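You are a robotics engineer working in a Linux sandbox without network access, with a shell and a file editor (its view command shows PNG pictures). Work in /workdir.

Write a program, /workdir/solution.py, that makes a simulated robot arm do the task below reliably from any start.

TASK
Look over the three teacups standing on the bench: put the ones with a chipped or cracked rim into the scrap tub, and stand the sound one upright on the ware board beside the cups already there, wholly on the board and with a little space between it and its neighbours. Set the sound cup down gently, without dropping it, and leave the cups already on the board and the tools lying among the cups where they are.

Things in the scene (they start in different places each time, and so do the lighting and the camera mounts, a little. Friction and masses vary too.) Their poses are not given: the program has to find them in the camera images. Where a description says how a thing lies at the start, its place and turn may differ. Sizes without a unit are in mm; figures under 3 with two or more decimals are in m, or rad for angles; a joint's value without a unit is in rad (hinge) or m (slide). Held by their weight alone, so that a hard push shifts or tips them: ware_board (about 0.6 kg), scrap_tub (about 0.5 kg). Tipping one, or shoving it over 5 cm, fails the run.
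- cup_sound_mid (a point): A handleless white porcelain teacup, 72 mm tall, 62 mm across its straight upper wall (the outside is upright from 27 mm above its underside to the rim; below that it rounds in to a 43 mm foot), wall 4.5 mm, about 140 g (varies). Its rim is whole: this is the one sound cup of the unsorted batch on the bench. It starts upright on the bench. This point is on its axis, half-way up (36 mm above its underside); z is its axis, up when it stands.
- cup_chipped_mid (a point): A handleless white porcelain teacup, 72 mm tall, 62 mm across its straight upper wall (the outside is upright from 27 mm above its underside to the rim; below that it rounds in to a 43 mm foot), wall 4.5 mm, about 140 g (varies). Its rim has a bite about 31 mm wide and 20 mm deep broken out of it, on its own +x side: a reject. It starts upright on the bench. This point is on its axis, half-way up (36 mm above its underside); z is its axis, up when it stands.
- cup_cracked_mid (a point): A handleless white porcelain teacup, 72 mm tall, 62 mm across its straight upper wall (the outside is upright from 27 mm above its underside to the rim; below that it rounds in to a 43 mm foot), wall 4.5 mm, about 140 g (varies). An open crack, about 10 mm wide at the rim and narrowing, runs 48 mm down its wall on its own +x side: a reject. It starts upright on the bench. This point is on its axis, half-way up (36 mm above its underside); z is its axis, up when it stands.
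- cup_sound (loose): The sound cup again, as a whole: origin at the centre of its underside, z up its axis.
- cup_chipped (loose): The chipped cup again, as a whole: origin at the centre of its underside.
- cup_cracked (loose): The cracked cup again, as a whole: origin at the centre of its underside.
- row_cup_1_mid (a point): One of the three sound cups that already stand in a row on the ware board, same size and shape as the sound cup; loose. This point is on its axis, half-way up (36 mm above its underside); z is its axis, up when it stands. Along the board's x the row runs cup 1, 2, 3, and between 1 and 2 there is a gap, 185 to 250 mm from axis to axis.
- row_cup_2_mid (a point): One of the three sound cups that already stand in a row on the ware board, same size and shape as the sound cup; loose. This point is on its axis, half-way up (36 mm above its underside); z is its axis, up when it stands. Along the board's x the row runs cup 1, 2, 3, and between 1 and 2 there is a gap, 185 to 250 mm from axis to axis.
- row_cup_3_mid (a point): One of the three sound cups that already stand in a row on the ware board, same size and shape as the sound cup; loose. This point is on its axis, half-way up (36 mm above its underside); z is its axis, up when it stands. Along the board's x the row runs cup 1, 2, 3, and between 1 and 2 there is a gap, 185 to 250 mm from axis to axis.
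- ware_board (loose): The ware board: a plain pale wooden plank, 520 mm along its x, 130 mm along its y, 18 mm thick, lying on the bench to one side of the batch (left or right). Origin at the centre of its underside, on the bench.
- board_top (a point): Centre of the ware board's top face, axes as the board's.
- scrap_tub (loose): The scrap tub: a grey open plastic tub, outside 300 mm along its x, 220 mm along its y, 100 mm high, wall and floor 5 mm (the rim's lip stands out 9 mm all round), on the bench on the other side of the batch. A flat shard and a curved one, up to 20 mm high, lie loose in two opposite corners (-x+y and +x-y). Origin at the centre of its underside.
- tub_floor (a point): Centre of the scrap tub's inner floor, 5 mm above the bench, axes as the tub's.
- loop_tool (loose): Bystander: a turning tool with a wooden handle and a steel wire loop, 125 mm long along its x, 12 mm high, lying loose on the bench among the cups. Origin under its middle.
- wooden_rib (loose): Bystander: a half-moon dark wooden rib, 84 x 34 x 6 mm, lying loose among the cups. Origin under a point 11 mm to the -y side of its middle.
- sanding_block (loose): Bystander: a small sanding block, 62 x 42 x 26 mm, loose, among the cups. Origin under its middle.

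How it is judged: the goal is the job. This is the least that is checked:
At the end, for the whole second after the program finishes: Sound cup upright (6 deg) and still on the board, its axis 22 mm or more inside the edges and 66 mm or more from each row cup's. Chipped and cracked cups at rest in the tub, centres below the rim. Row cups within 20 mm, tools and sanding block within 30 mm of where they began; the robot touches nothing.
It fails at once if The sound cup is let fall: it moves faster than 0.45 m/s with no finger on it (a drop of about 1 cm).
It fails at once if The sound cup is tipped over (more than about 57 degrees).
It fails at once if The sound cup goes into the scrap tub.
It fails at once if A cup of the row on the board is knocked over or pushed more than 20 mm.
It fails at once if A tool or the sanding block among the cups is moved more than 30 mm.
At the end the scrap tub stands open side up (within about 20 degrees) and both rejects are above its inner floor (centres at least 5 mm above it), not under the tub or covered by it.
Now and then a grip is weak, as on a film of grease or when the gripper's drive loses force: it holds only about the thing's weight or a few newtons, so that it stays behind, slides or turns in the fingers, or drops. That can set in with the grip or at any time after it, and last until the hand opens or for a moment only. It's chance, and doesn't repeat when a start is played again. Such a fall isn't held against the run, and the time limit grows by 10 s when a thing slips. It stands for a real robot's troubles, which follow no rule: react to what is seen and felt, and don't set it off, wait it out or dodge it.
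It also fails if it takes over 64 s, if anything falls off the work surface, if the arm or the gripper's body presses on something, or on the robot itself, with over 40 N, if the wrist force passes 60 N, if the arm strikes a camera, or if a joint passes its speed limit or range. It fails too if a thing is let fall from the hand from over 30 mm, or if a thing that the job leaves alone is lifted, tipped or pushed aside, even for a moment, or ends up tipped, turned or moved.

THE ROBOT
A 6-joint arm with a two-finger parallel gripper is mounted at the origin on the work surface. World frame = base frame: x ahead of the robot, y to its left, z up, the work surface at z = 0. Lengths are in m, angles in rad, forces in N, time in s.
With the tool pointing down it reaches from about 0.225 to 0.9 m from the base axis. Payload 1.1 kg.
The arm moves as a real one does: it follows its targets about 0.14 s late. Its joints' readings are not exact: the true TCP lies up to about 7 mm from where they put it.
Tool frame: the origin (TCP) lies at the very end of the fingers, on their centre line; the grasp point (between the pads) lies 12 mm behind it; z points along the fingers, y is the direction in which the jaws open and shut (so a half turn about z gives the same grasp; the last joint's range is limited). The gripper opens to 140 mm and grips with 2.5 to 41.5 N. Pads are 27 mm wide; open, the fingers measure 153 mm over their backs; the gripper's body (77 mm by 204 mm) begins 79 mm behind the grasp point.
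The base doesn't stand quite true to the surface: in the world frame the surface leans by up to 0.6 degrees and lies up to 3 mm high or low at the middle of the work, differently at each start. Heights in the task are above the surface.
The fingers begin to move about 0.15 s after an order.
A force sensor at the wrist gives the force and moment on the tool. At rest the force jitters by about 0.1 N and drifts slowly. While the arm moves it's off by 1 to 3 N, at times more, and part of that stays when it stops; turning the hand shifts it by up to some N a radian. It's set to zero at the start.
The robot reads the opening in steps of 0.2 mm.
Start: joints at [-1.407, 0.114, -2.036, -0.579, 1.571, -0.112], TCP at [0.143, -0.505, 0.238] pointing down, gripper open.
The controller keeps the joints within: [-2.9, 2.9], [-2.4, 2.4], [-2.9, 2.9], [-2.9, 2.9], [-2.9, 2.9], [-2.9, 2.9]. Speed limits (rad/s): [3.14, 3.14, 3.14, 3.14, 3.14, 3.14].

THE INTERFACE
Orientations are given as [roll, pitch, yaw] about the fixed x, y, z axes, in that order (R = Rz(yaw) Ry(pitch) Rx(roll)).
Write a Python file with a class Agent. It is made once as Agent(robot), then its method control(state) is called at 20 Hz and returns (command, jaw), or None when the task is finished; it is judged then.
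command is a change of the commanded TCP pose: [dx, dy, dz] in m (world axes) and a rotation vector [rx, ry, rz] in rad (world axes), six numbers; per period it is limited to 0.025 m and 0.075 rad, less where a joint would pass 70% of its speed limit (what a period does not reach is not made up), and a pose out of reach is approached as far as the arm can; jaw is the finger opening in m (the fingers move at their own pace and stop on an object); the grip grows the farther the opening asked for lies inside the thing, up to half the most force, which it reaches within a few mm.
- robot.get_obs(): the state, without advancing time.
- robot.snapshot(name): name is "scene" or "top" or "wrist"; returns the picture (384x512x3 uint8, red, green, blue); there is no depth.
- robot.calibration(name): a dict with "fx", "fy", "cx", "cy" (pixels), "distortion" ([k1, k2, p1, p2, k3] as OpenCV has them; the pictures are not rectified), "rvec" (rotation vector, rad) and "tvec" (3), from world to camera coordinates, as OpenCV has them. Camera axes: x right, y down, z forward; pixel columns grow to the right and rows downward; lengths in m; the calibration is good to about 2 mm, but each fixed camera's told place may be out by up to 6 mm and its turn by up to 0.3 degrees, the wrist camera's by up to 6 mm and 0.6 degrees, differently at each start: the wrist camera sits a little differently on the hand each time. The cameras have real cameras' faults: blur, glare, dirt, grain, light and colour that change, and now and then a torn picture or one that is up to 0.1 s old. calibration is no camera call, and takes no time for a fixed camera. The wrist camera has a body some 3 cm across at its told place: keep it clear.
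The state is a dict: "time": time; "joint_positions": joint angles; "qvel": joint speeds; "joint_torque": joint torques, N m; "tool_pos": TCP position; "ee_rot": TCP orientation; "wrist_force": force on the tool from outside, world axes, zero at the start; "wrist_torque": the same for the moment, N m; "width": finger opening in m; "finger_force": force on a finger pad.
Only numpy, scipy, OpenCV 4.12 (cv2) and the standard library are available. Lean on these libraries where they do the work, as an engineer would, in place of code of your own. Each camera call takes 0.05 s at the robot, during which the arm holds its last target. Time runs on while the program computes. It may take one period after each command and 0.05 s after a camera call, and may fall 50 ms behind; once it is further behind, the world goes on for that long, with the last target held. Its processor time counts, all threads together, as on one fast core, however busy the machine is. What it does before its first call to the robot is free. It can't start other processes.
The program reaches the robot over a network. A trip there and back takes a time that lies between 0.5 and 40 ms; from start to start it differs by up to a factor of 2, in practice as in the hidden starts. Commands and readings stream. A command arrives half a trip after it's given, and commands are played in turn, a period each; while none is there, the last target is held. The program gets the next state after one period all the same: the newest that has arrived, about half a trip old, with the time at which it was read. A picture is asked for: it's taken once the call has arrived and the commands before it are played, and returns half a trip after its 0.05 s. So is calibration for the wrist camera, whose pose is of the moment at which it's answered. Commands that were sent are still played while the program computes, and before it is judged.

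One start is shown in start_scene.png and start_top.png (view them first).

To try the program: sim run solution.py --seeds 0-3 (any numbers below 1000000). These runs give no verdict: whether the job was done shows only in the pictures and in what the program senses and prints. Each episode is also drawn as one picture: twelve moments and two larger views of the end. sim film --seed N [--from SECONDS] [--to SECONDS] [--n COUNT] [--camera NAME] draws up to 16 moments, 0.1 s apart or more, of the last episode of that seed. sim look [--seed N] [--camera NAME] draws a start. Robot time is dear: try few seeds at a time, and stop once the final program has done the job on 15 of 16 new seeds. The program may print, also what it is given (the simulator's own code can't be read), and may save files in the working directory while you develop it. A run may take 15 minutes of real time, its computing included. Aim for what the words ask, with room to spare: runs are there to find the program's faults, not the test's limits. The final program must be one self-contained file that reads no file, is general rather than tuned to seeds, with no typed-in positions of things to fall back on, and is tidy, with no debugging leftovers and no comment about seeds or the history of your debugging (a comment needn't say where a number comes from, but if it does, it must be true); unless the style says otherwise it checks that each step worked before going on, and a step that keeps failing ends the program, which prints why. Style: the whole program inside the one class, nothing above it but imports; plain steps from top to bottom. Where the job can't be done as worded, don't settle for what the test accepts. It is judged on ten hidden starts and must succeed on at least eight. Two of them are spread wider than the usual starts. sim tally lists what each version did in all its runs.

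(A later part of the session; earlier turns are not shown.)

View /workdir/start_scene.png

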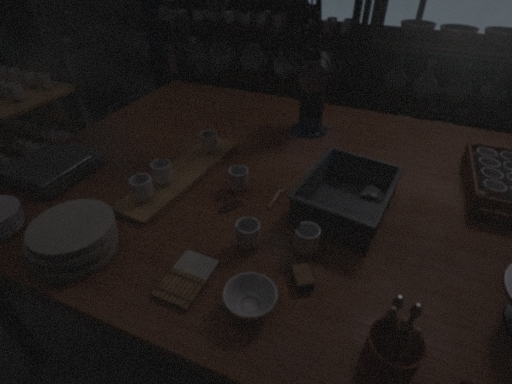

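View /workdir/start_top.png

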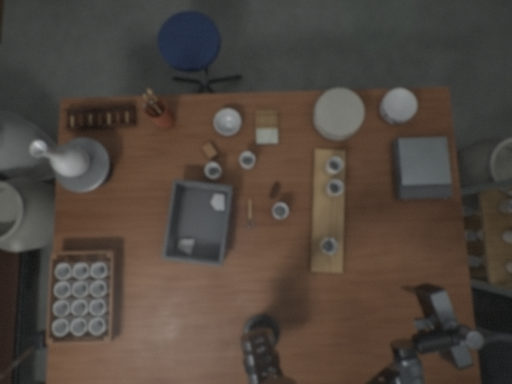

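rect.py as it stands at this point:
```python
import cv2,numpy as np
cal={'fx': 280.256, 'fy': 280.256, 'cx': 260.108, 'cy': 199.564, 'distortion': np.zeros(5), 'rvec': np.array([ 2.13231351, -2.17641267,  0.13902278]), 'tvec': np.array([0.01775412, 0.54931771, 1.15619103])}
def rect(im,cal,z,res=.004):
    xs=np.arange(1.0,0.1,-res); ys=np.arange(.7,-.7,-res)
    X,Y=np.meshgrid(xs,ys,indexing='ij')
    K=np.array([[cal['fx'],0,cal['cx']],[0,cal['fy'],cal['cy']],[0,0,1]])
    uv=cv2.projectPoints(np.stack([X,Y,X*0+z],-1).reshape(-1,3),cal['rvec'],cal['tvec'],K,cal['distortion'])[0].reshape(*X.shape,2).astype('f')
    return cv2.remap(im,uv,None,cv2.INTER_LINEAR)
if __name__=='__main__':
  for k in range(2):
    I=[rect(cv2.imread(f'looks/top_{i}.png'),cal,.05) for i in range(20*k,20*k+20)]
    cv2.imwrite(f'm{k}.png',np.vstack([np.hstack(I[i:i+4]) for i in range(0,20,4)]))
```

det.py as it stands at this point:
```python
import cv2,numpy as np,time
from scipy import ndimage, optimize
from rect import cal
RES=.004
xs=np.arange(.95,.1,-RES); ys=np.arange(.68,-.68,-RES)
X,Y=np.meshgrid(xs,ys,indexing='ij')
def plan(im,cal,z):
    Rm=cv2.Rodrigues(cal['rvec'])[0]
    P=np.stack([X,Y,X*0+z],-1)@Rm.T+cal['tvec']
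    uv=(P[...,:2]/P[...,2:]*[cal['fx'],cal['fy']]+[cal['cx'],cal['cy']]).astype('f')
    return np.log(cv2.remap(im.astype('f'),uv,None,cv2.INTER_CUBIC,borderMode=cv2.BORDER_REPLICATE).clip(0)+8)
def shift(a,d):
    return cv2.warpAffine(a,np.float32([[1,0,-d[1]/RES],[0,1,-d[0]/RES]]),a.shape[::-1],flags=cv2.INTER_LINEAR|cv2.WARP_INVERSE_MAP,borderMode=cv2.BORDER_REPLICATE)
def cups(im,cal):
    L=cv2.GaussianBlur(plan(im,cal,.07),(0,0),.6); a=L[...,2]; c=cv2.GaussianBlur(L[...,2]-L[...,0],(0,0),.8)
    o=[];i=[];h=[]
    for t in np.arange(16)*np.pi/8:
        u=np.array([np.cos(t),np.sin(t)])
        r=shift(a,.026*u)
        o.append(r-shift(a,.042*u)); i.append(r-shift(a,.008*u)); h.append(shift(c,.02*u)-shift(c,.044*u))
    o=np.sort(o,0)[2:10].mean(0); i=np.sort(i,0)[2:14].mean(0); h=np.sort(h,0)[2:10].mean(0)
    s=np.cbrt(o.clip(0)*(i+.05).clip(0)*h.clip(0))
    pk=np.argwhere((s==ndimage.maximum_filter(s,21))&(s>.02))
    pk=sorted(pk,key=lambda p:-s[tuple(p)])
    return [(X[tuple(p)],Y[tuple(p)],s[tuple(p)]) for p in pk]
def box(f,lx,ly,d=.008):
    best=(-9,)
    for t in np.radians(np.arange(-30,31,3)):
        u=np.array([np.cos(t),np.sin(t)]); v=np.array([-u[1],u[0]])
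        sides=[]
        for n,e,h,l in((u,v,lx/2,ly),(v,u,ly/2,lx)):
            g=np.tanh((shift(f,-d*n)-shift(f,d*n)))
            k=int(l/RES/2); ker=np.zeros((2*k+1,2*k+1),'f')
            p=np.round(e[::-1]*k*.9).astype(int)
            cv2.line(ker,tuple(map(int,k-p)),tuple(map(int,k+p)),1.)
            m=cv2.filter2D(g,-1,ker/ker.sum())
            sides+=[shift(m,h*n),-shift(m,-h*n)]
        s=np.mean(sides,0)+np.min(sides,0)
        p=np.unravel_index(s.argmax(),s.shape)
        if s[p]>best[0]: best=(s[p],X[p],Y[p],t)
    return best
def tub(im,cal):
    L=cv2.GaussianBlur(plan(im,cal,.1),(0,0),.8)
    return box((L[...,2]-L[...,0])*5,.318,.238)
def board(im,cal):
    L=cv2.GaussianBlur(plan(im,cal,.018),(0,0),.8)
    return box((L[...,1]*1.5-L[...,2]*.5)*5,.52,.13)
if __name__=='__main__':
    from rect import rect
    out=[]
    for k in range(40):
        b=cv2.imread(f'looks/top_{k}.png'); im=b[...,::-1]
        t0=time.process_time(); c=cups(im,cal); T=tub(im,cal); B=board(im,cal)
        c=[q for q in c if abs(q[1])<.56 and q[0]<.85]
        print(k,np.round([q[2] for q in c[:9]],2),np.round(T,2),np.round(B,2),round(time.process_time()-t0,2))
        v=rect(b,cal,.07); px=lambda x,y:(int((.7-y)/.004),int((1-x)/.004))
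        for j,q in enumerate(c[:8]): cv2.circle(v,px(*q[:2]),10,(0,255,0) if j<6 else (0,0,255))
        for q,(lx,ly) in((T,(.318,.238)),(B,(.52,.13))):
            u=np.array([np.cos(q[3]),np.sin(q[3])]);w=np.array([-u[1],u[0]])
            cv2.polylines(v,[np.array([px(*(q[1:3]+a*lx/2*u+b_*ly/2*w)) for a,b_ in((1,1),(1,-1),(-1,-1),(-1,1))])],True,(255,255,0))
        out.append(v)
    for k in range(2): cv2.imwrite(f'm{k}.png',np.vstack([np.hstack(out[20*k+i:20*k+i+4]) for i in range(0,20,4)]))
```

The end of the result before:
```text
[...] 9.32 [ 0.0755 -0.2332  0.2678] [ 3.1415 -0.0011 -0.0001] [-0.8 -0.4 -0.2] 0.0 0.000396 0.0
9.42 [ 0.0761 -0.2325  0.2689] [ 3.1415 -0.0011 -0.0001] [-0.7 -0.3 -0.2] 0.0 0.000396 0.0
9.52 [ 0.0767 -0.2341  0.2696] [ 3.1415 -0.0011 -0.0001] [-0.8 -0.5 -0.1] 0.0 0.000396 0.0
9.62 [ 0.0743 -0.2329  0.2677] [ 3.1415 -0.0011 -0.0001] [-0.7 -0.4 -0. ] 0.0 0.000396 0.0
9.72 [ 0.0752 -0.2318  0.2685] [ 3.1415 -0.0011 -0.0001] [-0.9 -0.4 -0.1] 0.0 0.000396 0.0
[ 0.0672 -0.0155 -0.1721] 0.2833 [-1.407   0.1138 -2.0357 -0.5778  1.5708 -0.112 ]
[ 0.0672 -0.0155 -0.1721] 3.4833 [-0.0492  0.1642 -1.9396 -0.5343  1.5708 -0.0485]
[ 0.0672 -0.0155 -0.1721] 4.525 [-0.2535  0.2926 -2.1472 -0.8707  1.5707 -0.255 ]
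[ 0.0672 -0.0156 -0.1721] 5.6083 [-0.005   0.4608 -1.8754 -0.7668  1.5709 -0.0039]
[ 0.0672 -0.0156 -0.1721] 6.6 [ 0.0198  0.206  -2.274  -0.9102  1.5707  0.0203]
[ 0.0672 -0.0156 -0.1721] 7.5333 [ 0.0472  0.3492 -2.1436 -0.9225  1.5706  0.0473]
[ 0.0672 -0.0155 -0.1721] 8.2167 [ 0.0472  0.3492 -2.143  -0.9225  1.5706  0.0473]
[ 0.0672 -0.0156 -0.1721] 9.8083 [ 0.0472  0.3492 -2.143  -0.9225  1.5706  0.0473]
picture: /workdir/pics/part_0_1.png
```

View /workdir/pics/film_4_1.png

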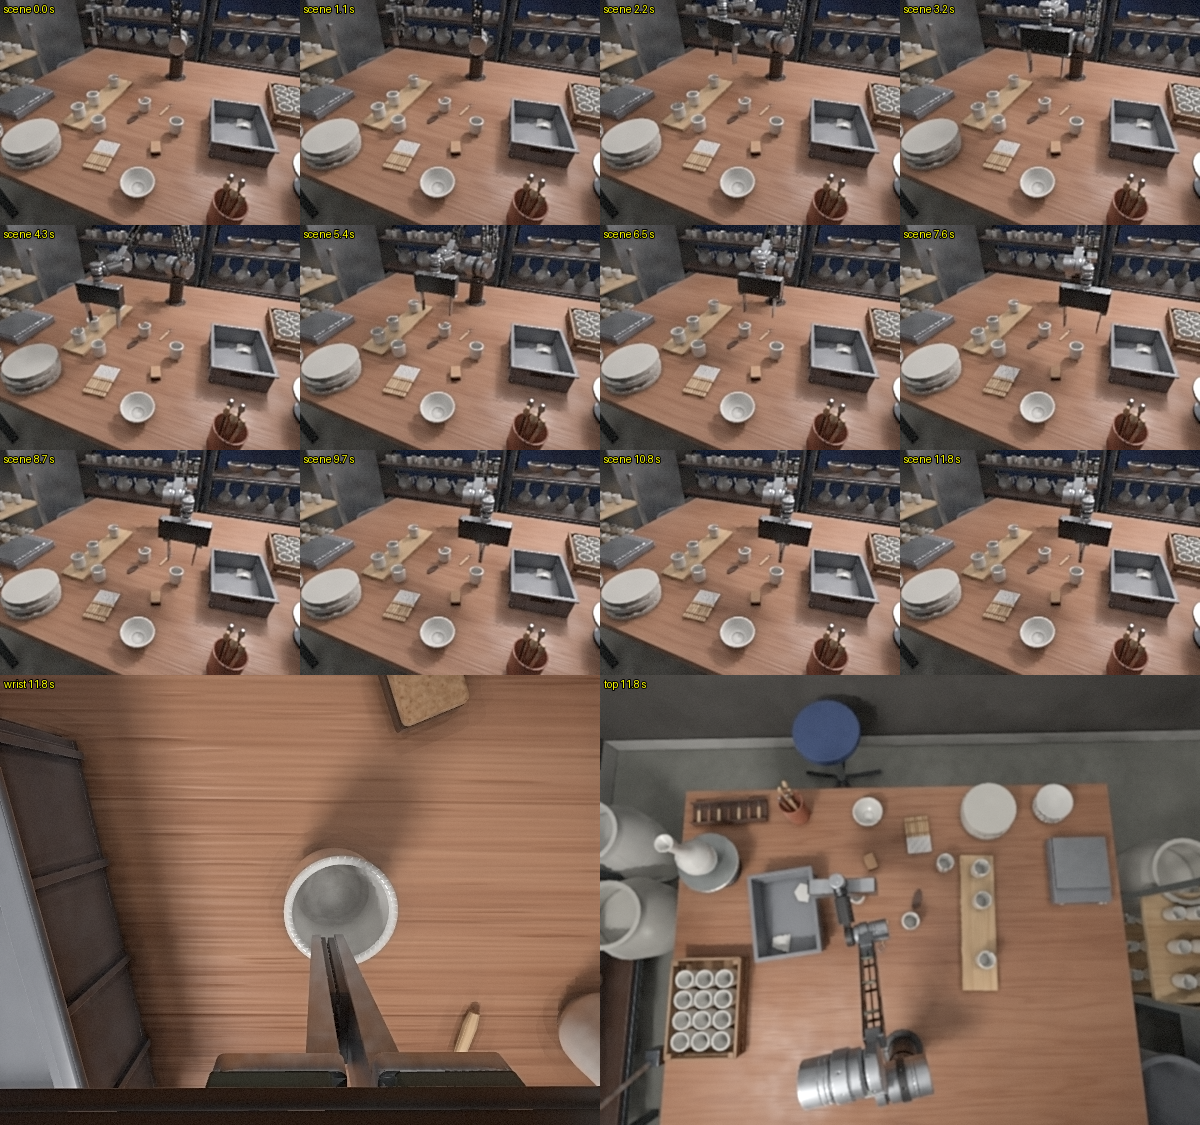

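```bash
cd /workdir; cat > rim.py <<'E'
import cv2,numpy as np,pickle,glob,time
from scipy import ndimage,optimize
def project(cal,P):
    Q=P@cv2.Rodrigues(np.asarray(cal['rvec'],float))[0].T+cal['tvec']
    q=Q[...,:2]/Q[...,2:]; r2=(q**2).sum(-1,keepdims=True); k=cal['distortion']
    return (q*(1+k[0]*r2+k[1]*r2**2)*[cal['fx'],cal['fy']]+[cal['cx'],cal['cy']]).astype('f')
def eye(cal): return -cv2.Rodrigues(np.asarray(cal['rvec'],float))[0].T@cal['tvec']
def rim(im,cal,xy,z=.072,reach=.025):
    f=cv2.GaussianBlur(np.log(im[...,2].astype('f')+20),(0,0),.7)
    def samp(p): return cv2.remap(f,project(cal,np.concatenate([p,np.full_like(p[...,:1],z)],-1)),None,cv2.INTER_LINEAR,borderMode=cv2.BORDER_REPLICATE)
    n=int((reach+.036)/.001); g=np.arange(-n,n+1)*.001
    G=np.stack(np.meshgrid(g,g,indexing='ij'),-1)
    a=cv2.GaussianBlur(samp(G+xy),(0,0),1)
    gx,gy=np.gradient(a); m=np.hypot(gx,gy)+.02
    K=G[n-35:n+36,n-35:n+36]; r=np.linalg.norm(K,axis=-1)+1e-9; w=np.exp(-.5*((r-.031)/.0013)**2); w/=w.sum()
    s=-sum(cv2.matchTemplate((d/m).astype('f'),(w*K[...,i]/r).astype('f'),cv2.TM_CCORR) for i,d in enumerate((gx,gy)))
    c=xy+G[35:-35,35:-35][np.unravel_index(s.argmax(),s.shape)]; R=.031
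    t=np.radians(np.arange(0,360,2)); U=np.stack([np.cos(t),np.sin(t)],-1)
    for span in(.003,.0015):
        dr=np.arange(-span,span,.0001)
        P=samp(c+(R+dr)[None,:,None]*U[:,None])
        D=-ndimage.gaussian_filter(P,(.7,2),order=(0,1),mode=('wrap','nearest'))
        e=c+(R+dr[D.argmax(1)])[:,None]*U
        ok=U@(eye(cal)[:2]-c)<.029
        q=optimize.least_squares(lambda q:np.linalg.norm(e[ok]-q[:2],axis=1)-q[2],[*c,R],loss='cauchy',f_scale=.0003,x_scale=.001).x
        c,R=q[:2],q[2]
    res=np.linalg.norm(e-c,axis=1)-R
    good=np.mean(np.abs(res[ok])<.0005)
    dr=np.arange(-.008,.005,.0001)
    P=samp(c+(R+dr)[None,:,None]*U[:,None])
    # dent
    Ps=ndimage.gaussian_filter1d(P,1,axis=0,mode='wrap')
    inner=Ps[:,(dr>-.0016)&(dr<-.0007)].mean(1); outer=Ps[:,(dr>.001)&(dr<.002)].mean(1)
    top=ndimage.percentile_filter(inner,70,size=61,mode='wrap')
    gap=ndimage.uniform_filter1d((top-inner)/np.maximum(top-outer,.08),3,mode='wrap')*ok
    E=eye(cal); k=.031/R
    c3=E+(np.r_[c,z]-E)*k
    return dict(c=c3,R=R,good=good,P=P,gap=gap,s=s.max(),ok=ok,contrast=np.median(top-outer))
if __name__=='__main__':
    rows=[]
    for fn in sorted(glob.glob('d/a*.pk')):
        D=pickle.load(open(fn,'rb'))
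        for n,tag,im,cal,st in D['pics']:
            if n=='wrist' and (tag in(0,1,2) or tag=='over' and st['width']>.13):
                t0=time.process_time();o=rim(im,cal,np.array(D['C'][tag if tag!='over' else 2][:2]))
                print(fn,tag,np.round(o['c'],4),'R %.4f good %.2f s %.2f gap %.2f con %.2f'%(o['R'],o['good'],o['s'],o['gap'].max(),o['contrast']),round(time.process_time()-t0,3))
                P=cv2.resize((np.exp(o['P'].T[::-1])-20).clip(0,255).astype('u1'),(540,130))
                cv2.polylines(P,[np.c_[np.arange(180)*3,125-o['gap']*100].astype('i')],False,0)
                rows.append(P)
    cv2.imwrite('m.png',np.vstack([np.hstack(rows[i:i+2]) for i in range(0,len(rows),2)]))
E
python3 rim.py
```

View /workdir/m.png

```text
d/a0.pk 0 [ 0.5724 -0.0652  0.0827] R 0.0324 good 0.86 s 0.65 gap 0.68 con 0.26 0.02
d/a0.pk 1 [0.6734 0.0652 0.0836] R 0.0326 good 1.00 s 0.68 gap 0.07 con 0.39 0.014
d/a0.pk 2 [0.523  0.0775 0.0821] R 0.0324 good 0.96 s 0.66 gap 1.09 con 0.34 0.014
d/a0.pk over [0.524  0.0775 0.0821] R 0.0325 good 0.93 s 0.59 gap 0.97 con 0.30 0.015
d/a1.pk 0 [ 0.6268 -0.1566  0.0752] R 0.0314 good 0.96 s 0.74 gap 0.97 con 0.51 0.014
d/a1.pk 1 [ 0.5414 -0.0202  0.0752] R 0.0314 good 1.00 s 0.79 gap 0.07 con 0.52 0.012
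d/a1.pk 2 [0.532  0.0891 0.0766] R 0.0316 good 0.93 s 0.82 gap 0.49 con 0.74 0.013
d/a1.pk over [0.5327 0.0898 0.076 ] R 0.0316 good 1.00 s 0.58 gap 0.43 con 0.53 0.013
d/a2.pk 0 [ 0.6907 -0.1767  0.077 ] R 0.0317 good 0.96 s 0.77 gap 1.06 con 0.72 0.011
d/a2.pk 1 [ 0.4712 -0.037   0.0777] R 0.0317 good 0.86 s 0.77 gap 1.06 con 0.69 0.011
d/a2.pk 2 [0.5743 0.1612 0.077 ] R 0.0317 good 1.00 s 0.80 gap 0.20 con 0.70 0.011
d/a2.pk over [0.5743 0.1613 0.0765] R 0.0316 good 1.00 s 0.78 gap 0.10 con 0.66 0.01
```

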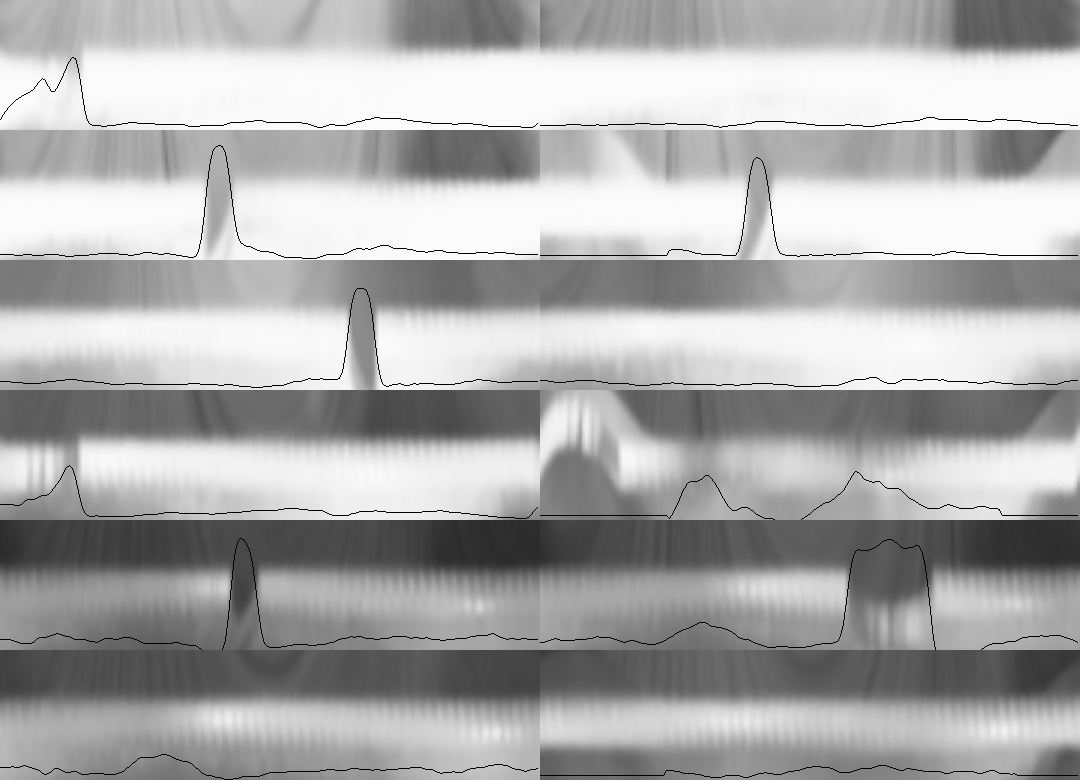

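```bash
cd /workdir; cat > solution.py <<'E'
import cv2
import numpy as np
from scipy import ndimage, optimize
from scipy.spatial.transform import Rotation


class Agent:
    """Sorts three teacups: the rejects into the tub, the sound one onto the board."""

    CUP_R, CUP_H = 0.031, 0.072
    BOARD, BOARD_H = (0.520, 0.130), 0.018
    TUB, TUB_H, TUB_FLOOR = (0.318, 0.238), 0.100, 0.005
    TOOLS_H = 0.026
    GRIP_Z = 0.040
    LOOK_Z = 0.125
    OPEN = 0.090
    CELL = 0.004
    PERIOD = 0.05

    def __init__(self, robot):
        self.robot = robot
        self.grid = np.stack(np.meshgrid(np.arange(0.1, 0.95, self.CELL),
                                         np.arange(-0.68, 0.68, self.CELL), indexing="ij"), -1)
        self.state = robot.get_obs()
        self.pos = np.array(self.state["tool_pos"])
        self.rot = Rotation.from_euler("xyz", self.state["ee_rot"])
        self.yaw = self.state["ee_rot"][2]
        self.jaw = 0.14
        self.sightings = []
        self.steps = self.job()

    def control(self, state):
        self.state = state
        try:
            return next(self.steps, None)
        except RuntimeError as why:
            print("stopped:", why)
            return None

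    # ---- the job

    def job(self):
        self.survey_bench()
        yield from self.inspect_cups()
        sound = min(self.cups, key=lambda cup: cup["flaw"])
        rejects = [cup for cup in self.cups if cup is not sound]
        rejects.sort(key=lambda cup: np.linalg.norm(cup["xy"] - self.tub[:2]))
        for cup, side in zip(rejects, (1, -1)):
            spot = self.to_world(self.tub, side * np.array([0.055, 0.020])) + self.top_error
            yield from self.transfer(cup, [spot], self.TUB_FLOOR, None)
        yield from self.transfer(sound, self.way_to_gap(sound), self.BOARD_H, self.board[2])

    def survey_bench(self):
        cal = self.robot.calibration("top")
        for _ in range(3):
            picture = np.median([self.robot.snapshot("top") for _ in range(3)], 0)
            lip = self.plan_view(picture, cal, self.TUB_H)
            self.tub = self.find_rectangle(lip[..., 2] - lip[..., 0], self.TUB)
            plank = self.plan_view(picture, cal, self.BOARD_H)
            self.board = self.find_rectangle(1.5 * plank[..., 1] - 0.5 * plank[..., 2], self.BOARD)
            rims = self.plan_view(picture, cal, self.CUP_H)
            rings = self.find_rings(rims)
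            row = [p for p in rings if self.distance_to(self.board, self.BOARD, p) < -0.03][:3]
            self.row = sorted(row, key=lambda p: self.to_local(self.board, p)[0])
            low, high = sorted((self.tub[1], self.board[1]))
            batch = [p for p in rings if low < p[1] < high and np.linalg.norm(p) < 0.87
                     and self.distance_to(self.board, self.BOARD, p) > 0.015
                     and self.distance_to(self.tub, self.TUB, p) > 0.010][:3]
            if len(row) == 3 and len(batch) == 3:
                break
        else:
            raise RuntimeError("the overhead camera does not show three cups on the bench and three on the board")
        self.cups = [dict(id=i, xy=p, top_xy=p, flaw=0.0, flaw_angle=0.0, base=0.0)
                     for i, p in enumerate(sorted(batch, key=lambda p: p[1]))]
        paleness = rims[..., 2] - rims[..., 0]
        level = (np.median(paleness) + np.percentile(paleness, 92)) / 2
        clutter = self.grid[paleness > level]
        self.clutter = clutter[np.linalg.norm(clutter[:, None] - batch, axis=2).min(1) > 0.048]

    def inspect_cups(self):
        cal = self.robot.calibration("wrist")
        self.mount = self.rot.inv().apply(self.eye(cal) - self.pos)
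        self.hand_eye, self.rise = np.zeros(2), 0.0
        yaw = -0.5
        above = self.camera_over(self.cups[0]["xy"], yaw)
        yield from self.move([*(0.8 * above[:2] + 0.2 * self.pos[:2]), self.LOOK_Z + 0.04], yaw, settle=False)
        for attempt in range(3):
            for cup in self.cups:
                cup["flaw"] = 0.0
                for angle in np.radians([-90, 30, 150]) + attempt * 0.7:
                    yield from self.move(self.camera_over(cup["xy"] + 0.04 * self.unit(angle), yaw), yaw)
                    views = [self.sight(cup) for _ in range(2)]
                    if all(views):
                        gaps = np.minimum(views[0]["gaps"], views[1]["gaps"])
                        if gaps.max() > cup["flaw"]:
                            cup["flaw"], cup["flaw_angle"] = gaps.max(), 2 * np.pi * gaps.argmax() / len(gaps)
                    if cup["flaw"] > 0.85 and attempt == 0:
                        break
            flaws = sorted(cup["flaw"] for cup in self.cups)
            if 0 < flaws[0] < flaws[1] - 0.3 and flaws[1] > 0.65:
                break
        else:
            raise RuntimeError(f"cannot tell which cup is sound; rim gaps {np.round(flaws, 2)}")
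        print("flaws", [round(c["flaw"], 2) for c in self.cups])

    def transfer(self, cup, way, floor, yaw):
        for _ in range(4):
            if (yield from self.pick(cup)) and (yield from self.carry(cup, way, yaw)):
                yield from self.set_down(cup, floor)
                return
            raise RuntimeError("lost")

    def pick(self, cup):
        yaw = self.choose_yaw(cup)
        self.jaw = 0.14
        yield from self.move([*self.pos[:2], max(self.pos[2], self.LOOK_Z)], settle=False)
        yield from self.move(self.camera_over(cup["xy"], yaw), yaw)
        if not any(self.sight(cup) for _ in range(3)):
            return False
        self.jaw = self.OPEN
        yield from self.move([*cup["xy"], self.LOOK_Z - 0.01])
        yield from self.move([*cup["xy"], cup["base"] + self.GRIP_Z + 0.6 * self.rise], speed=0.2)
        cup["grip_z"] = self.pos[2] - cup["base"]
        yield from self.set_jaw(0.068)
        yield from self.set_jaw(0.045)
        self.robot.snapshot("wrist"); self.robot.calibration("wrist")
        return self.holding()

    def carry(self, cup, way, yaw):
        height = self.tallest_along([self.pos[:2], *way], cup) + self.CUP_H + 0.008
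        yield from self.move([*self.pos[:2], height], speed=0.3, settle=False)
        self.robot.snapshot("wrist"); self.robot.calibration("wrist")
        if yaw is not None:
            yaw = self.nearest_yaw(yaw, way[-1])
        for point in way:
            yield from self.move([*point, height], yaw, speed=0.3, settle=point is way[-1])
        self.robot.snapshot("wrist"); self.robot.calibration("wrist")
        return self.holding()

    def set_down(self, cup, floor):
        expected = floor + cup["grip_z"]
        yield from self.move([*self.pos[:2], expected + 0.014], speed=0.25)
        yield from self.wait(2)
        free = self.state["wrist_force"][2]
        while self.pos[2] > expected - 0.014:
            yield self.step([0, 0, -0.015 * self.PERIOD])
            if self.state["wrist_force"][2] - free > 3.0:
                yield self.step([0, 0, self.state["tool_pos"][2] - 0.0005 - self.pos[2]])
                yield from self.wait(5)
                if self.state["wrist_force"][2] - free > 2.0:
                    break
        print("set down", round(self.pos[2] - expected, 4))
        yield from self.set_jaw(self.OPEN)
        cup["xy"], cup["base"] = self.pos[:2].copy(), floor
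        yield from self.move([*self.pos[:2], self.LOOK_Z + floor], speed=0.3)
        self.robot.snapshot("wrist"); self.robot.calibration("wrist")

    # ---- planning

    def way_to_gap(self, cup):
        row = np.array([self.to_local(self.board, p) for p in self.row])
        i = np.argmax(np.diff(row[:, 0]))
        along, across = (row[i] + row[i + 1]) / 2
        side = np.sign(self.to_local(self.board, cup["xy"])[1])
        return [self.to_world(self.board, [along, y]) + self.top_error
                for y in (0.14 * side, np.clip(across, -0.01, 0.01))]

    def choose_yaw(self, cup):
        yaws = np.array([self.nearest_yaw(y, cup["xy"]) for y in np.radians(np.arange(0, 180, 5))])
        others = [c["xy"] for c in self.cups if c is not cup] + [p + self.top_error for p in self.row]
        clutter = self.clutter + self.top_error
        clutter = clutter[np.linalg.norm(clutter - cup["xy"], axis=1) < 0.1]
        outline = [(x, s * (self.OPEN / 2 + 0.01)) for x in (-0.015, 0, 0.015) for s in (-1, 1)]
        costs = []
        for yaw in yaws:
            backs = self.to_world([*cup["xy"], yaw], outline)
            room = [np.linalg.norm(backs[:, None] - others, axis=2).min() - self.CUP_R,
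                    self.distance_to(self.tub, self.TUB, backs - self.top_error).min(),
                    np.linalg.norm(backs[:, None] - clutter, axis=2).min(initial=1)]
            cost = np.sum(((0.03 - np.minimum(room, 0.03)) / 0.01) ** 2)
            cost += 0.5 * (cup["flaw"] > 0.65) * np.sin(yaw - cup["flaw_angle"]) ** 4
            spread = np.ptp([s[1] for s in self.sightings] + [yaw])
            costs.append(cost + 0.2 * abs(yaw - self.yaw) + max(0, 1.2 - spread))
        return yaws[np.argmin(costs)]

    def nearest_yaw(self, yaw, xy):
        options = yaw + np.pi * np.arange(-2, 3)
        options = options[np.abs(options - np.arctan2(xy[1], xy[0])) < 1.9]
        return options[np.argmin(np.abs(options - self.yaw))]

    def tallest_along(self, way, cup):
        path = np.vstack([np.linspace(a, b, 40) for a, b in zip(way, way[1:])])
        height = self.TOOLS_H
        standing = [(c["xy"], c["base"]) for c in self.cups if c is not cup]
        for xy, base in standing + [(p + self.top_error, self.BOARD_H) for p in self.row]:
            if np.linalg.norm(path - xy, axis=1).min() < 0.085:
                height = max(height, base + self.CUP_H)
        if self.distance_to(self.tub, self.TUB, path - self.top_error).min() < 0.06:
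            height = self.TUB_H
        return height

    def camera_over(self, xy, yaw):
        return np.r_[xy - self.downward(yaw).apply(self.mount)[:2], self.LOOK_Z]

    # ---- motion

    def step(self, shift, turn=(0, 0, 0)):
        self.pos = self.pos + shift
        self.rot = Rotation.from_rotvec(turn) * self.rot
        return np.r_[shift, turn], self.jaw

    def wait(self, periods):
        for _ in range(periods):
            yield self.step(np.zeros(3))

    def move(self, target, yaw=None, speed=0.48, settle=True):
        self.yaw = self.yaw if yaw is None else yaw
        for _ in range(3):
            shift = np.asarray(target) - self.pos
            turn = (self.downward(self.yaw) * self.rot.inv()).as_rotvec()
            length, angle = np.linalg.norm(shift), np.linalg.norm(turn)
            cruise = max(length / speed, angle / 1.3)
            ramp = min(0.3, np.sqrt(length / 1.2 + angle / 6))
            if length > 1e-4 or angle > 1e-3:
                n, m = (int(np.ceil(t / self.PERIOD)) for t in (max(cruise, ramp), ramp))
                for share in np.convolve(np.ones(n) / n, np.ones(m) / m):
                    yield self.step(share * shift, share * turn)
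            if not settle:
                return
            yield from self.wait(4)
            for _ in range(10):
                yield from self.wait(1)
                if np.abs(self.state["qvel"]).max() < 0.03:
                    break
            rot = Rotation.from_euler("xyz", self.state["ee_rot"])
            if np.linalg.norm(self.state["tool_pos"] - self.pos) < 0.003 and (rot * self.rot.inv()).magnitude() < 0.02:
                return
            print("resync", self.state["tool_pos"] - self.pos)
            self.pos, self.rot = np.array(self.state["tool_pos"]), rot
        raise RuntimeError(f"the arm does not reach {np.round(target, 3)}")

    def set_jaw(self, opening):
        self.jaw = opening
        yield from self.wait(5)
        for _ in range(15):
            before = self.state["width"]
            yield from self.wait(1)
            if abs(self.state["width"] - before) < 0.0005:
                break

    def holding(self):
        return 0.055 < self.state["width"] < 0.067

    # ---- overhead camera

    def plan_view(self, picture, cal, z):
        return cv2.GaussianBlur(np.log(self.sample(picture, cal, self.grid, z) + 8), (0, 0), 0.6)

    def shifted(self, image, offset):
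        matrix = np.float32([[1, 0, -offset[1] / self.CELL], [0, 1, -offset[0] / self.CELL]])
        return cv2.warpAffine(image, matrix, image.shape[::-1], borderMode=cv2.BORDER_REPLICATE)

    def find_rectangle(self, image, size):
        image = cv2.GaussianBlur(5 * image, (0, 0), 0.6)
        best, pose = -np.inf, None
        for yaw in np.radians(np.arange(-39, 40, 3)):
            axes = self.unit(yaw), self.unit(yaw + np.pi / 2)
            sides = []
            for i in (0, 1):
                normal, half = axes[i], int(0.45 * size[1 - i] / self.CELL)
                end = np.round(axes[1 - i][::-1] * half).astype(int)
                line = cv2.line(np.zeros((2 * half + 1,) * 2, np.float32), half - end, half + end, 1.0)
                edge = np.tanh(self.shifted(image, -0.008 * normal) - self.shifted(image, 0.008 * normal))
                edge = cv2.filter2D(edge, -1, line / line.sum())
                sides += [s * self.shifted(edge, s * normal * size[i] / 2) for s in (1, -1)]
            score = np.mean(sides, 0) + np.min(sides, 0)
            if score.max() > best:
                best, pose = score.max(), np.r_[self.grid.reshape(-1, 2)[score.argmax()], yaw]
        return pose

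    def find_rings(self, view):
        blue = view[..., 2].copy()
        pale = cv2.GaussianBlur(blue - view[..., 0], (0, 0), 0.8)
        spokes = self.unit(np.arange(16) * np.pi / 8)

        def contrast(image, r1, r2):
            steps = [self.shifted(image, r1 * u) - self.shifted(image, r2 * u) for u in spokes]
            return np.sort(steps, 0)[2:11].mean(0)

        score = np.cbrt(contrast(blue, 0.026, 0.042).clip(0) * contrast(pale, 0.020, 0.044).clip(0)
                        * (contrast(blue, 0.026, 0.008) + 0.08).clip(0))
        peaks = (score == ndimage.maximum_filter(score, 21)) & (score > 0.05)
        return self.grid[peaks][np.argsort(-score[peaks])]

    # ---- wrist camera

    def sight(self, cup):
        picture, cal = self.robot.snapshot("wrist"), self.robot.calibration("wrist")
        z = cup["base"] + self.CUP_H
        rim = self.fit_rim(picture, cal, cup["xy"], z, 0.028)
        if rim["support"] < 0.6 or abs(rim["radius"] - self.CUP_R) > 0.003:
            return None
        eye = self.eye(cal)
        self.sightings.append((cup["id"], self.yaw, rim["xy"], (rim["xy"] - eye[:2]) / (eye[2] - z)))
        self.adjust()
        return rim

    def adjust(self):
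        n = 2 * len(self.cups)
        rows, values = [np.eye(n + 3)[n:] * 0.2], [np.zeros(3)]
        for i, yaw, xy, slant in self.sightings:
            row = np.zeros((2, n + 3))
            row[:, 2 * i:2 * i + 2] = np.eye(2)
            row[:, n:] = np.c_[self.unit(yaw), self.unit(yaw + np.pi / 2), slant]
            rows.append(row)
            values.append(xy)
        x = np.linalg.lstsq(np.vstack(rows), np.concatenate(values), rcond=None)[0]
        self.hand_eye, self.rise = x[n:n + 2], x[-1]
        seen = [c for c in self.cups if any(s[0] == c["id"] for s in self.sightings)]
        for cup in seen:
            if cup["base"] == 0:
                cup["xy"] = x[2 * cup["id"]:][:2]
        self.top_error = np.mean([x[2 * c["id"]:][:2] - c["top_xy"] for c in seen], 0)

    def fit_rim(self, picture, cal, xy, z, reach):
        image = cv2.GaussianBlur(np.log(picture.astype(np.float32) + 20), (0, 0), 0.7)
        n = int(reach * 1000) + 35
        patch = np.moveaxis(np.mgrid[-n:n + 1, -n:n + 1], 0, -1) * 0.001
        slopes = np.gradient(cv2.GaussianBlur(self.sample(image, cal, xy + patch, z)[..., 2], (0, 0), 1))
        core = patch[n - 35:n + 36, n - 35:n + 36]
        ring = np.exp(-0.5 * ((np.linalg.norm(core, axis=2) - self.CUP_R) / 0.0013) ** 2)
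        votes = -sum(cv2.matchTemplate(slopes[i] / (np.hypot(*slopes) + 0.02), np.float32(ring * core[..., i]),
                                       cv2.TM_CCORR) for i in (0, 1))
        centre, radius = xy + patch[35:-35, 35:-35].reshape(-1, 2)[votes.argmax()], self.CUP_R

        spokes = self.unit(np.radians(np.arange(0, 360, 2)))
        outline = spokes @ (self.eye(cal)[:2] - centre) < 0.028

        def unwrap(offsets):
            return self.sample(image, cal, centre + (radius + offsets)[:, None] * spokes[:, None], z)

        for span in (0.003, 0.0015):
            offsets = np.arange(-span, span, 0.0001)
            slope = ndimage.gaussian_filter(unwrap(offsets)[..., 2], (0.7, 2), (0, 1), mode=("wrap", "nearest"))
            edge = (centre + (radius + offsets[slope.argmin(1)])[:, None] * spokes)[outline]
            fit = optimize.least_squares(lambda q: np.linalg.norm(edge - q[:2], axis=1) - q[2], [*centre, radius],
                                         loss="cauchy", f_scale=0.0003, x_scale=0.001)
            centre, radius = fit.x[:2], fit.x[2]

        def colour(low, high):
            band = ndimage.gaussian_filter1d(unwrap(np.linspace(low, high, 5)).mean(1), 1.2, axis=0, mode="wrap")
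            return np.c_[band[:, 2], 1.5 * (band[:, 2] - band[:, 0])]

        inside, outside = colour(-0.0018, -0.0009), colour(0.001, 0.002)
        porcelain = ndimage.percentile_filter(inside, 70, size=(61, 1), mode="wrap")
        contrast = porcelain - outside
        gaps = ((porcelain - inside) * contrast).sum(1) / np.maximum((contrast ** 2).sum(1), 0.15 ** 2)
        return dict(xy=centre, radius=radius, support=np.mean(np.abs(fit.fun) < 0.0005), gaps=gaps * outline)

    # ---- geometry

    @staticmethod
    def sample(image, cal, xy, z):
        points = np.dstack([xy, np.full(xy.shape[:2], z)]) @ cv2.Rodrigues(cal["rvec"])[0].T + cal["tvec"]
        q = points[..., :2] / points[..., 2:]
        r2 = np.minimum((q ** 2).sum(-1, keepdims=True), 0.8)
        q *= 1 + cal["distortion"][0] * r2 + cal["distortion"][1] * r2 ** 2
        pixels = np.float32(q * [cal["fx"], cal["fy"]] + [cal["cx"], cal["cy"]])
        return cv2.remap(np.float32(image), pixels, None, cv2.INTER_LINEAR, borderMode=cv2.BORDER_REPLICATE)

    @staticmethod
    def eye(cal):
        return -cv2.Rodrigues(cal["rvec"])[0].T @ cal["tvec"]

    @staticmethod
    def downward(yaw):
        return Rotation.from_euler("xyz", [np.pi, 0, yaw])

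    @staticmethod
    def unit(angle):
        return np.stack([np.cos(angle), np.sin(angle)], -1)

    def to_world(self, pose, xy):
        return np.asarray(xy) @ self.unit(pose[2] + np.array([0, np.pi / 2])) + pose[:2]

    def to_local(self, pose, xy):
        return (xy - pose[:2]) @ self.unit(pose[2] + np.array([0, np.pi / 2])).T

    def distance_to(self, pose, size, xy):
        over = np.abs(self.to_local(pose, xy)) - np.divide(size, 2)
        return np.linalg.norm(over.clip(0), axis=-1) + over.max(-1).clip(max=0)
E
cat > wrap.txt <<'E'

import pickle, os, sys, time as _t
class _Spy:
    def __init__(s, r): s.r=r; s.pics=[]; s.a=None
    def get_obs(s): return s.r.get_obs()
    def snapshot(s,n):
        im=s.r.snapshot(n); s.pics.append(dict(n=n,im=im,st=s.a.state,by=sys._getframe(1).f_code.co_name,cal=None)); return im
    def calibration(s,n):
        c=s.r.calibration(n)
        if n=='top': s.top=c
        elif s.pics: s.pics[-1]['cal']=c
        return c
_Base=Agent
class Agent(_Base):
    def __init__(s, r):
        spy=_Spy(r); spy.a=s; s.log=[]; s.fits=[]; s.last=None
        _Base.__init__(s, spy)
    def fit_rim(s,*a,**k):
        o=_Base.fit_rim(s,*a,**k); s.fits.append((len(s.robot.pics)-1,a[2:],o)); return o
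    def control(s, st):
        try: o=_Base.control(s, st)
        except Exception:
            import traceback; traceback.print_exc(file=sys.stdout); o=None
        g=s.steps; names=[]
        while g is not None and getattr(g,'gi_frame',None): names.append(g.gi_code.co_name); g=g.gi_yieldfrom
        s.log.append((st,s.pos.copy(),s.jaw,'/'.join(names[1:])))
        if o is None or (st['time']>63 and len(s.log)%20==0):
            if s.last is None: s.last='d/r%03d_%d.pk'%(len(os.listdir('d')),os.getpid())
            print(s.last,'e',np.round(s.hand_eye*1e3,1),'rise',round(s.rise*1e3,1),'top',np.round(s.top_error*1e3,1))
            pickle.dump(dict(pics=s.robot.pics,top=s.robot.top,log=s.log,fits=s.fits,cups=s.cups,tub=s.tub,board=s.board,row=s.row),open(s.last,'wb'))
        return o
E
cat > go.sh <<'E'
cat solution.py wrap.txt $2 > dev.py; sim run dev.py --seeds $1
E
cat > offtop.py <<'E'
import cv2,numpy as np,sys,glob
from rect import cal,rect
from solution import Agent
class Rb:
    def get_obs(s): return dict(tool_pos=np.zeros(3),ee_rot=np.zeros(3))
    def calibration(s,n): return cal
    def snapshot(s,n): return s.im
r=Rb(); out=[]
ks=range(int(sys.argv[1]),int(sys.argv[2]))
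for k in ks:
    b=cv2.imread(f'looks/top_{k}.png'); r.im=b[...,::-1]; a=Agent(r)
    try: a.survey_bench()
    except RuntimeError as e: print(k,e); out.append(rect(b,cal,.07)); continue
    v=rect(b,cal,.07); px=lambda x,y:(int((.7-y)/.004),int((1-x)/.004))
    for p in a.clutter[::3]: cv2.circle(v,px(*p),0,(255,0,255))
    for c in a.cups: cv2.circle(v,px(*c['xy']),10,(0,255,0))
    for c in a.row: cv2.circle(v,px(*c),10,(0,0,255))
    for q,s in((a.tub,a.TUB),(a.board,a.BOARD)):
        cv2.polylines(v,[np.array([px(*a.to_world(q,np.array(d)*s/2)) for d in((1,1),(1,-1),(-1,-1),(-1,1))])],True,(255,255,0))
    out.append(v)
for k in range(len(out)//20): cv2.imwrite(f'm{k}.png',np.vstack([np.hstack(out[20*k+i:20*k+i+4]) for i in range(0,20,4)]))
E
python3 offtop.py 0 40; sh go.sh 3-4
```

View /workdir/m0.png

```text
seed 3: ran (39.14 s, 0.58 s of it while the program computed)
  peaks (forces smoothed over 0.04 s; joint_speed as a share of its limit): {'wrist_N': 10.06, 'joint_speed': 0.45}
  printed:
    flaws [np.float32(1.07), np.float32(0.08), np.float32(1.01)]
    set down -0.0008
    set down -0.0014
    stopped: lost
    d/r004_7554.pk e [-0.3 -0.6] rise 4.0 top [-0.7 -1.7]
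seed 4: ran (39.74 s, 0.63 s of it while the program computed)
  peaks (forces smoothed over 0.04 s; joint_speed as a share of its limit): {'wrist_N': 11.84, 'joint_speed': 0.36}
  printed:
    flaws [np.float32(1.15), np.float32(0.11), np.float32(1.1)]
    set down 0.0007
    set down 0.0016
    set down -0.0005
    d/r003_7555.pk e [ 0.9 -0.5] rise 0.9 top [ 4.4 -6.6]
seed 3 drawn, picture: /workdir/pics/film_6_3.png
seed 4 drawn, picture: /workdir/pics/film_6_4.png
2 run
```

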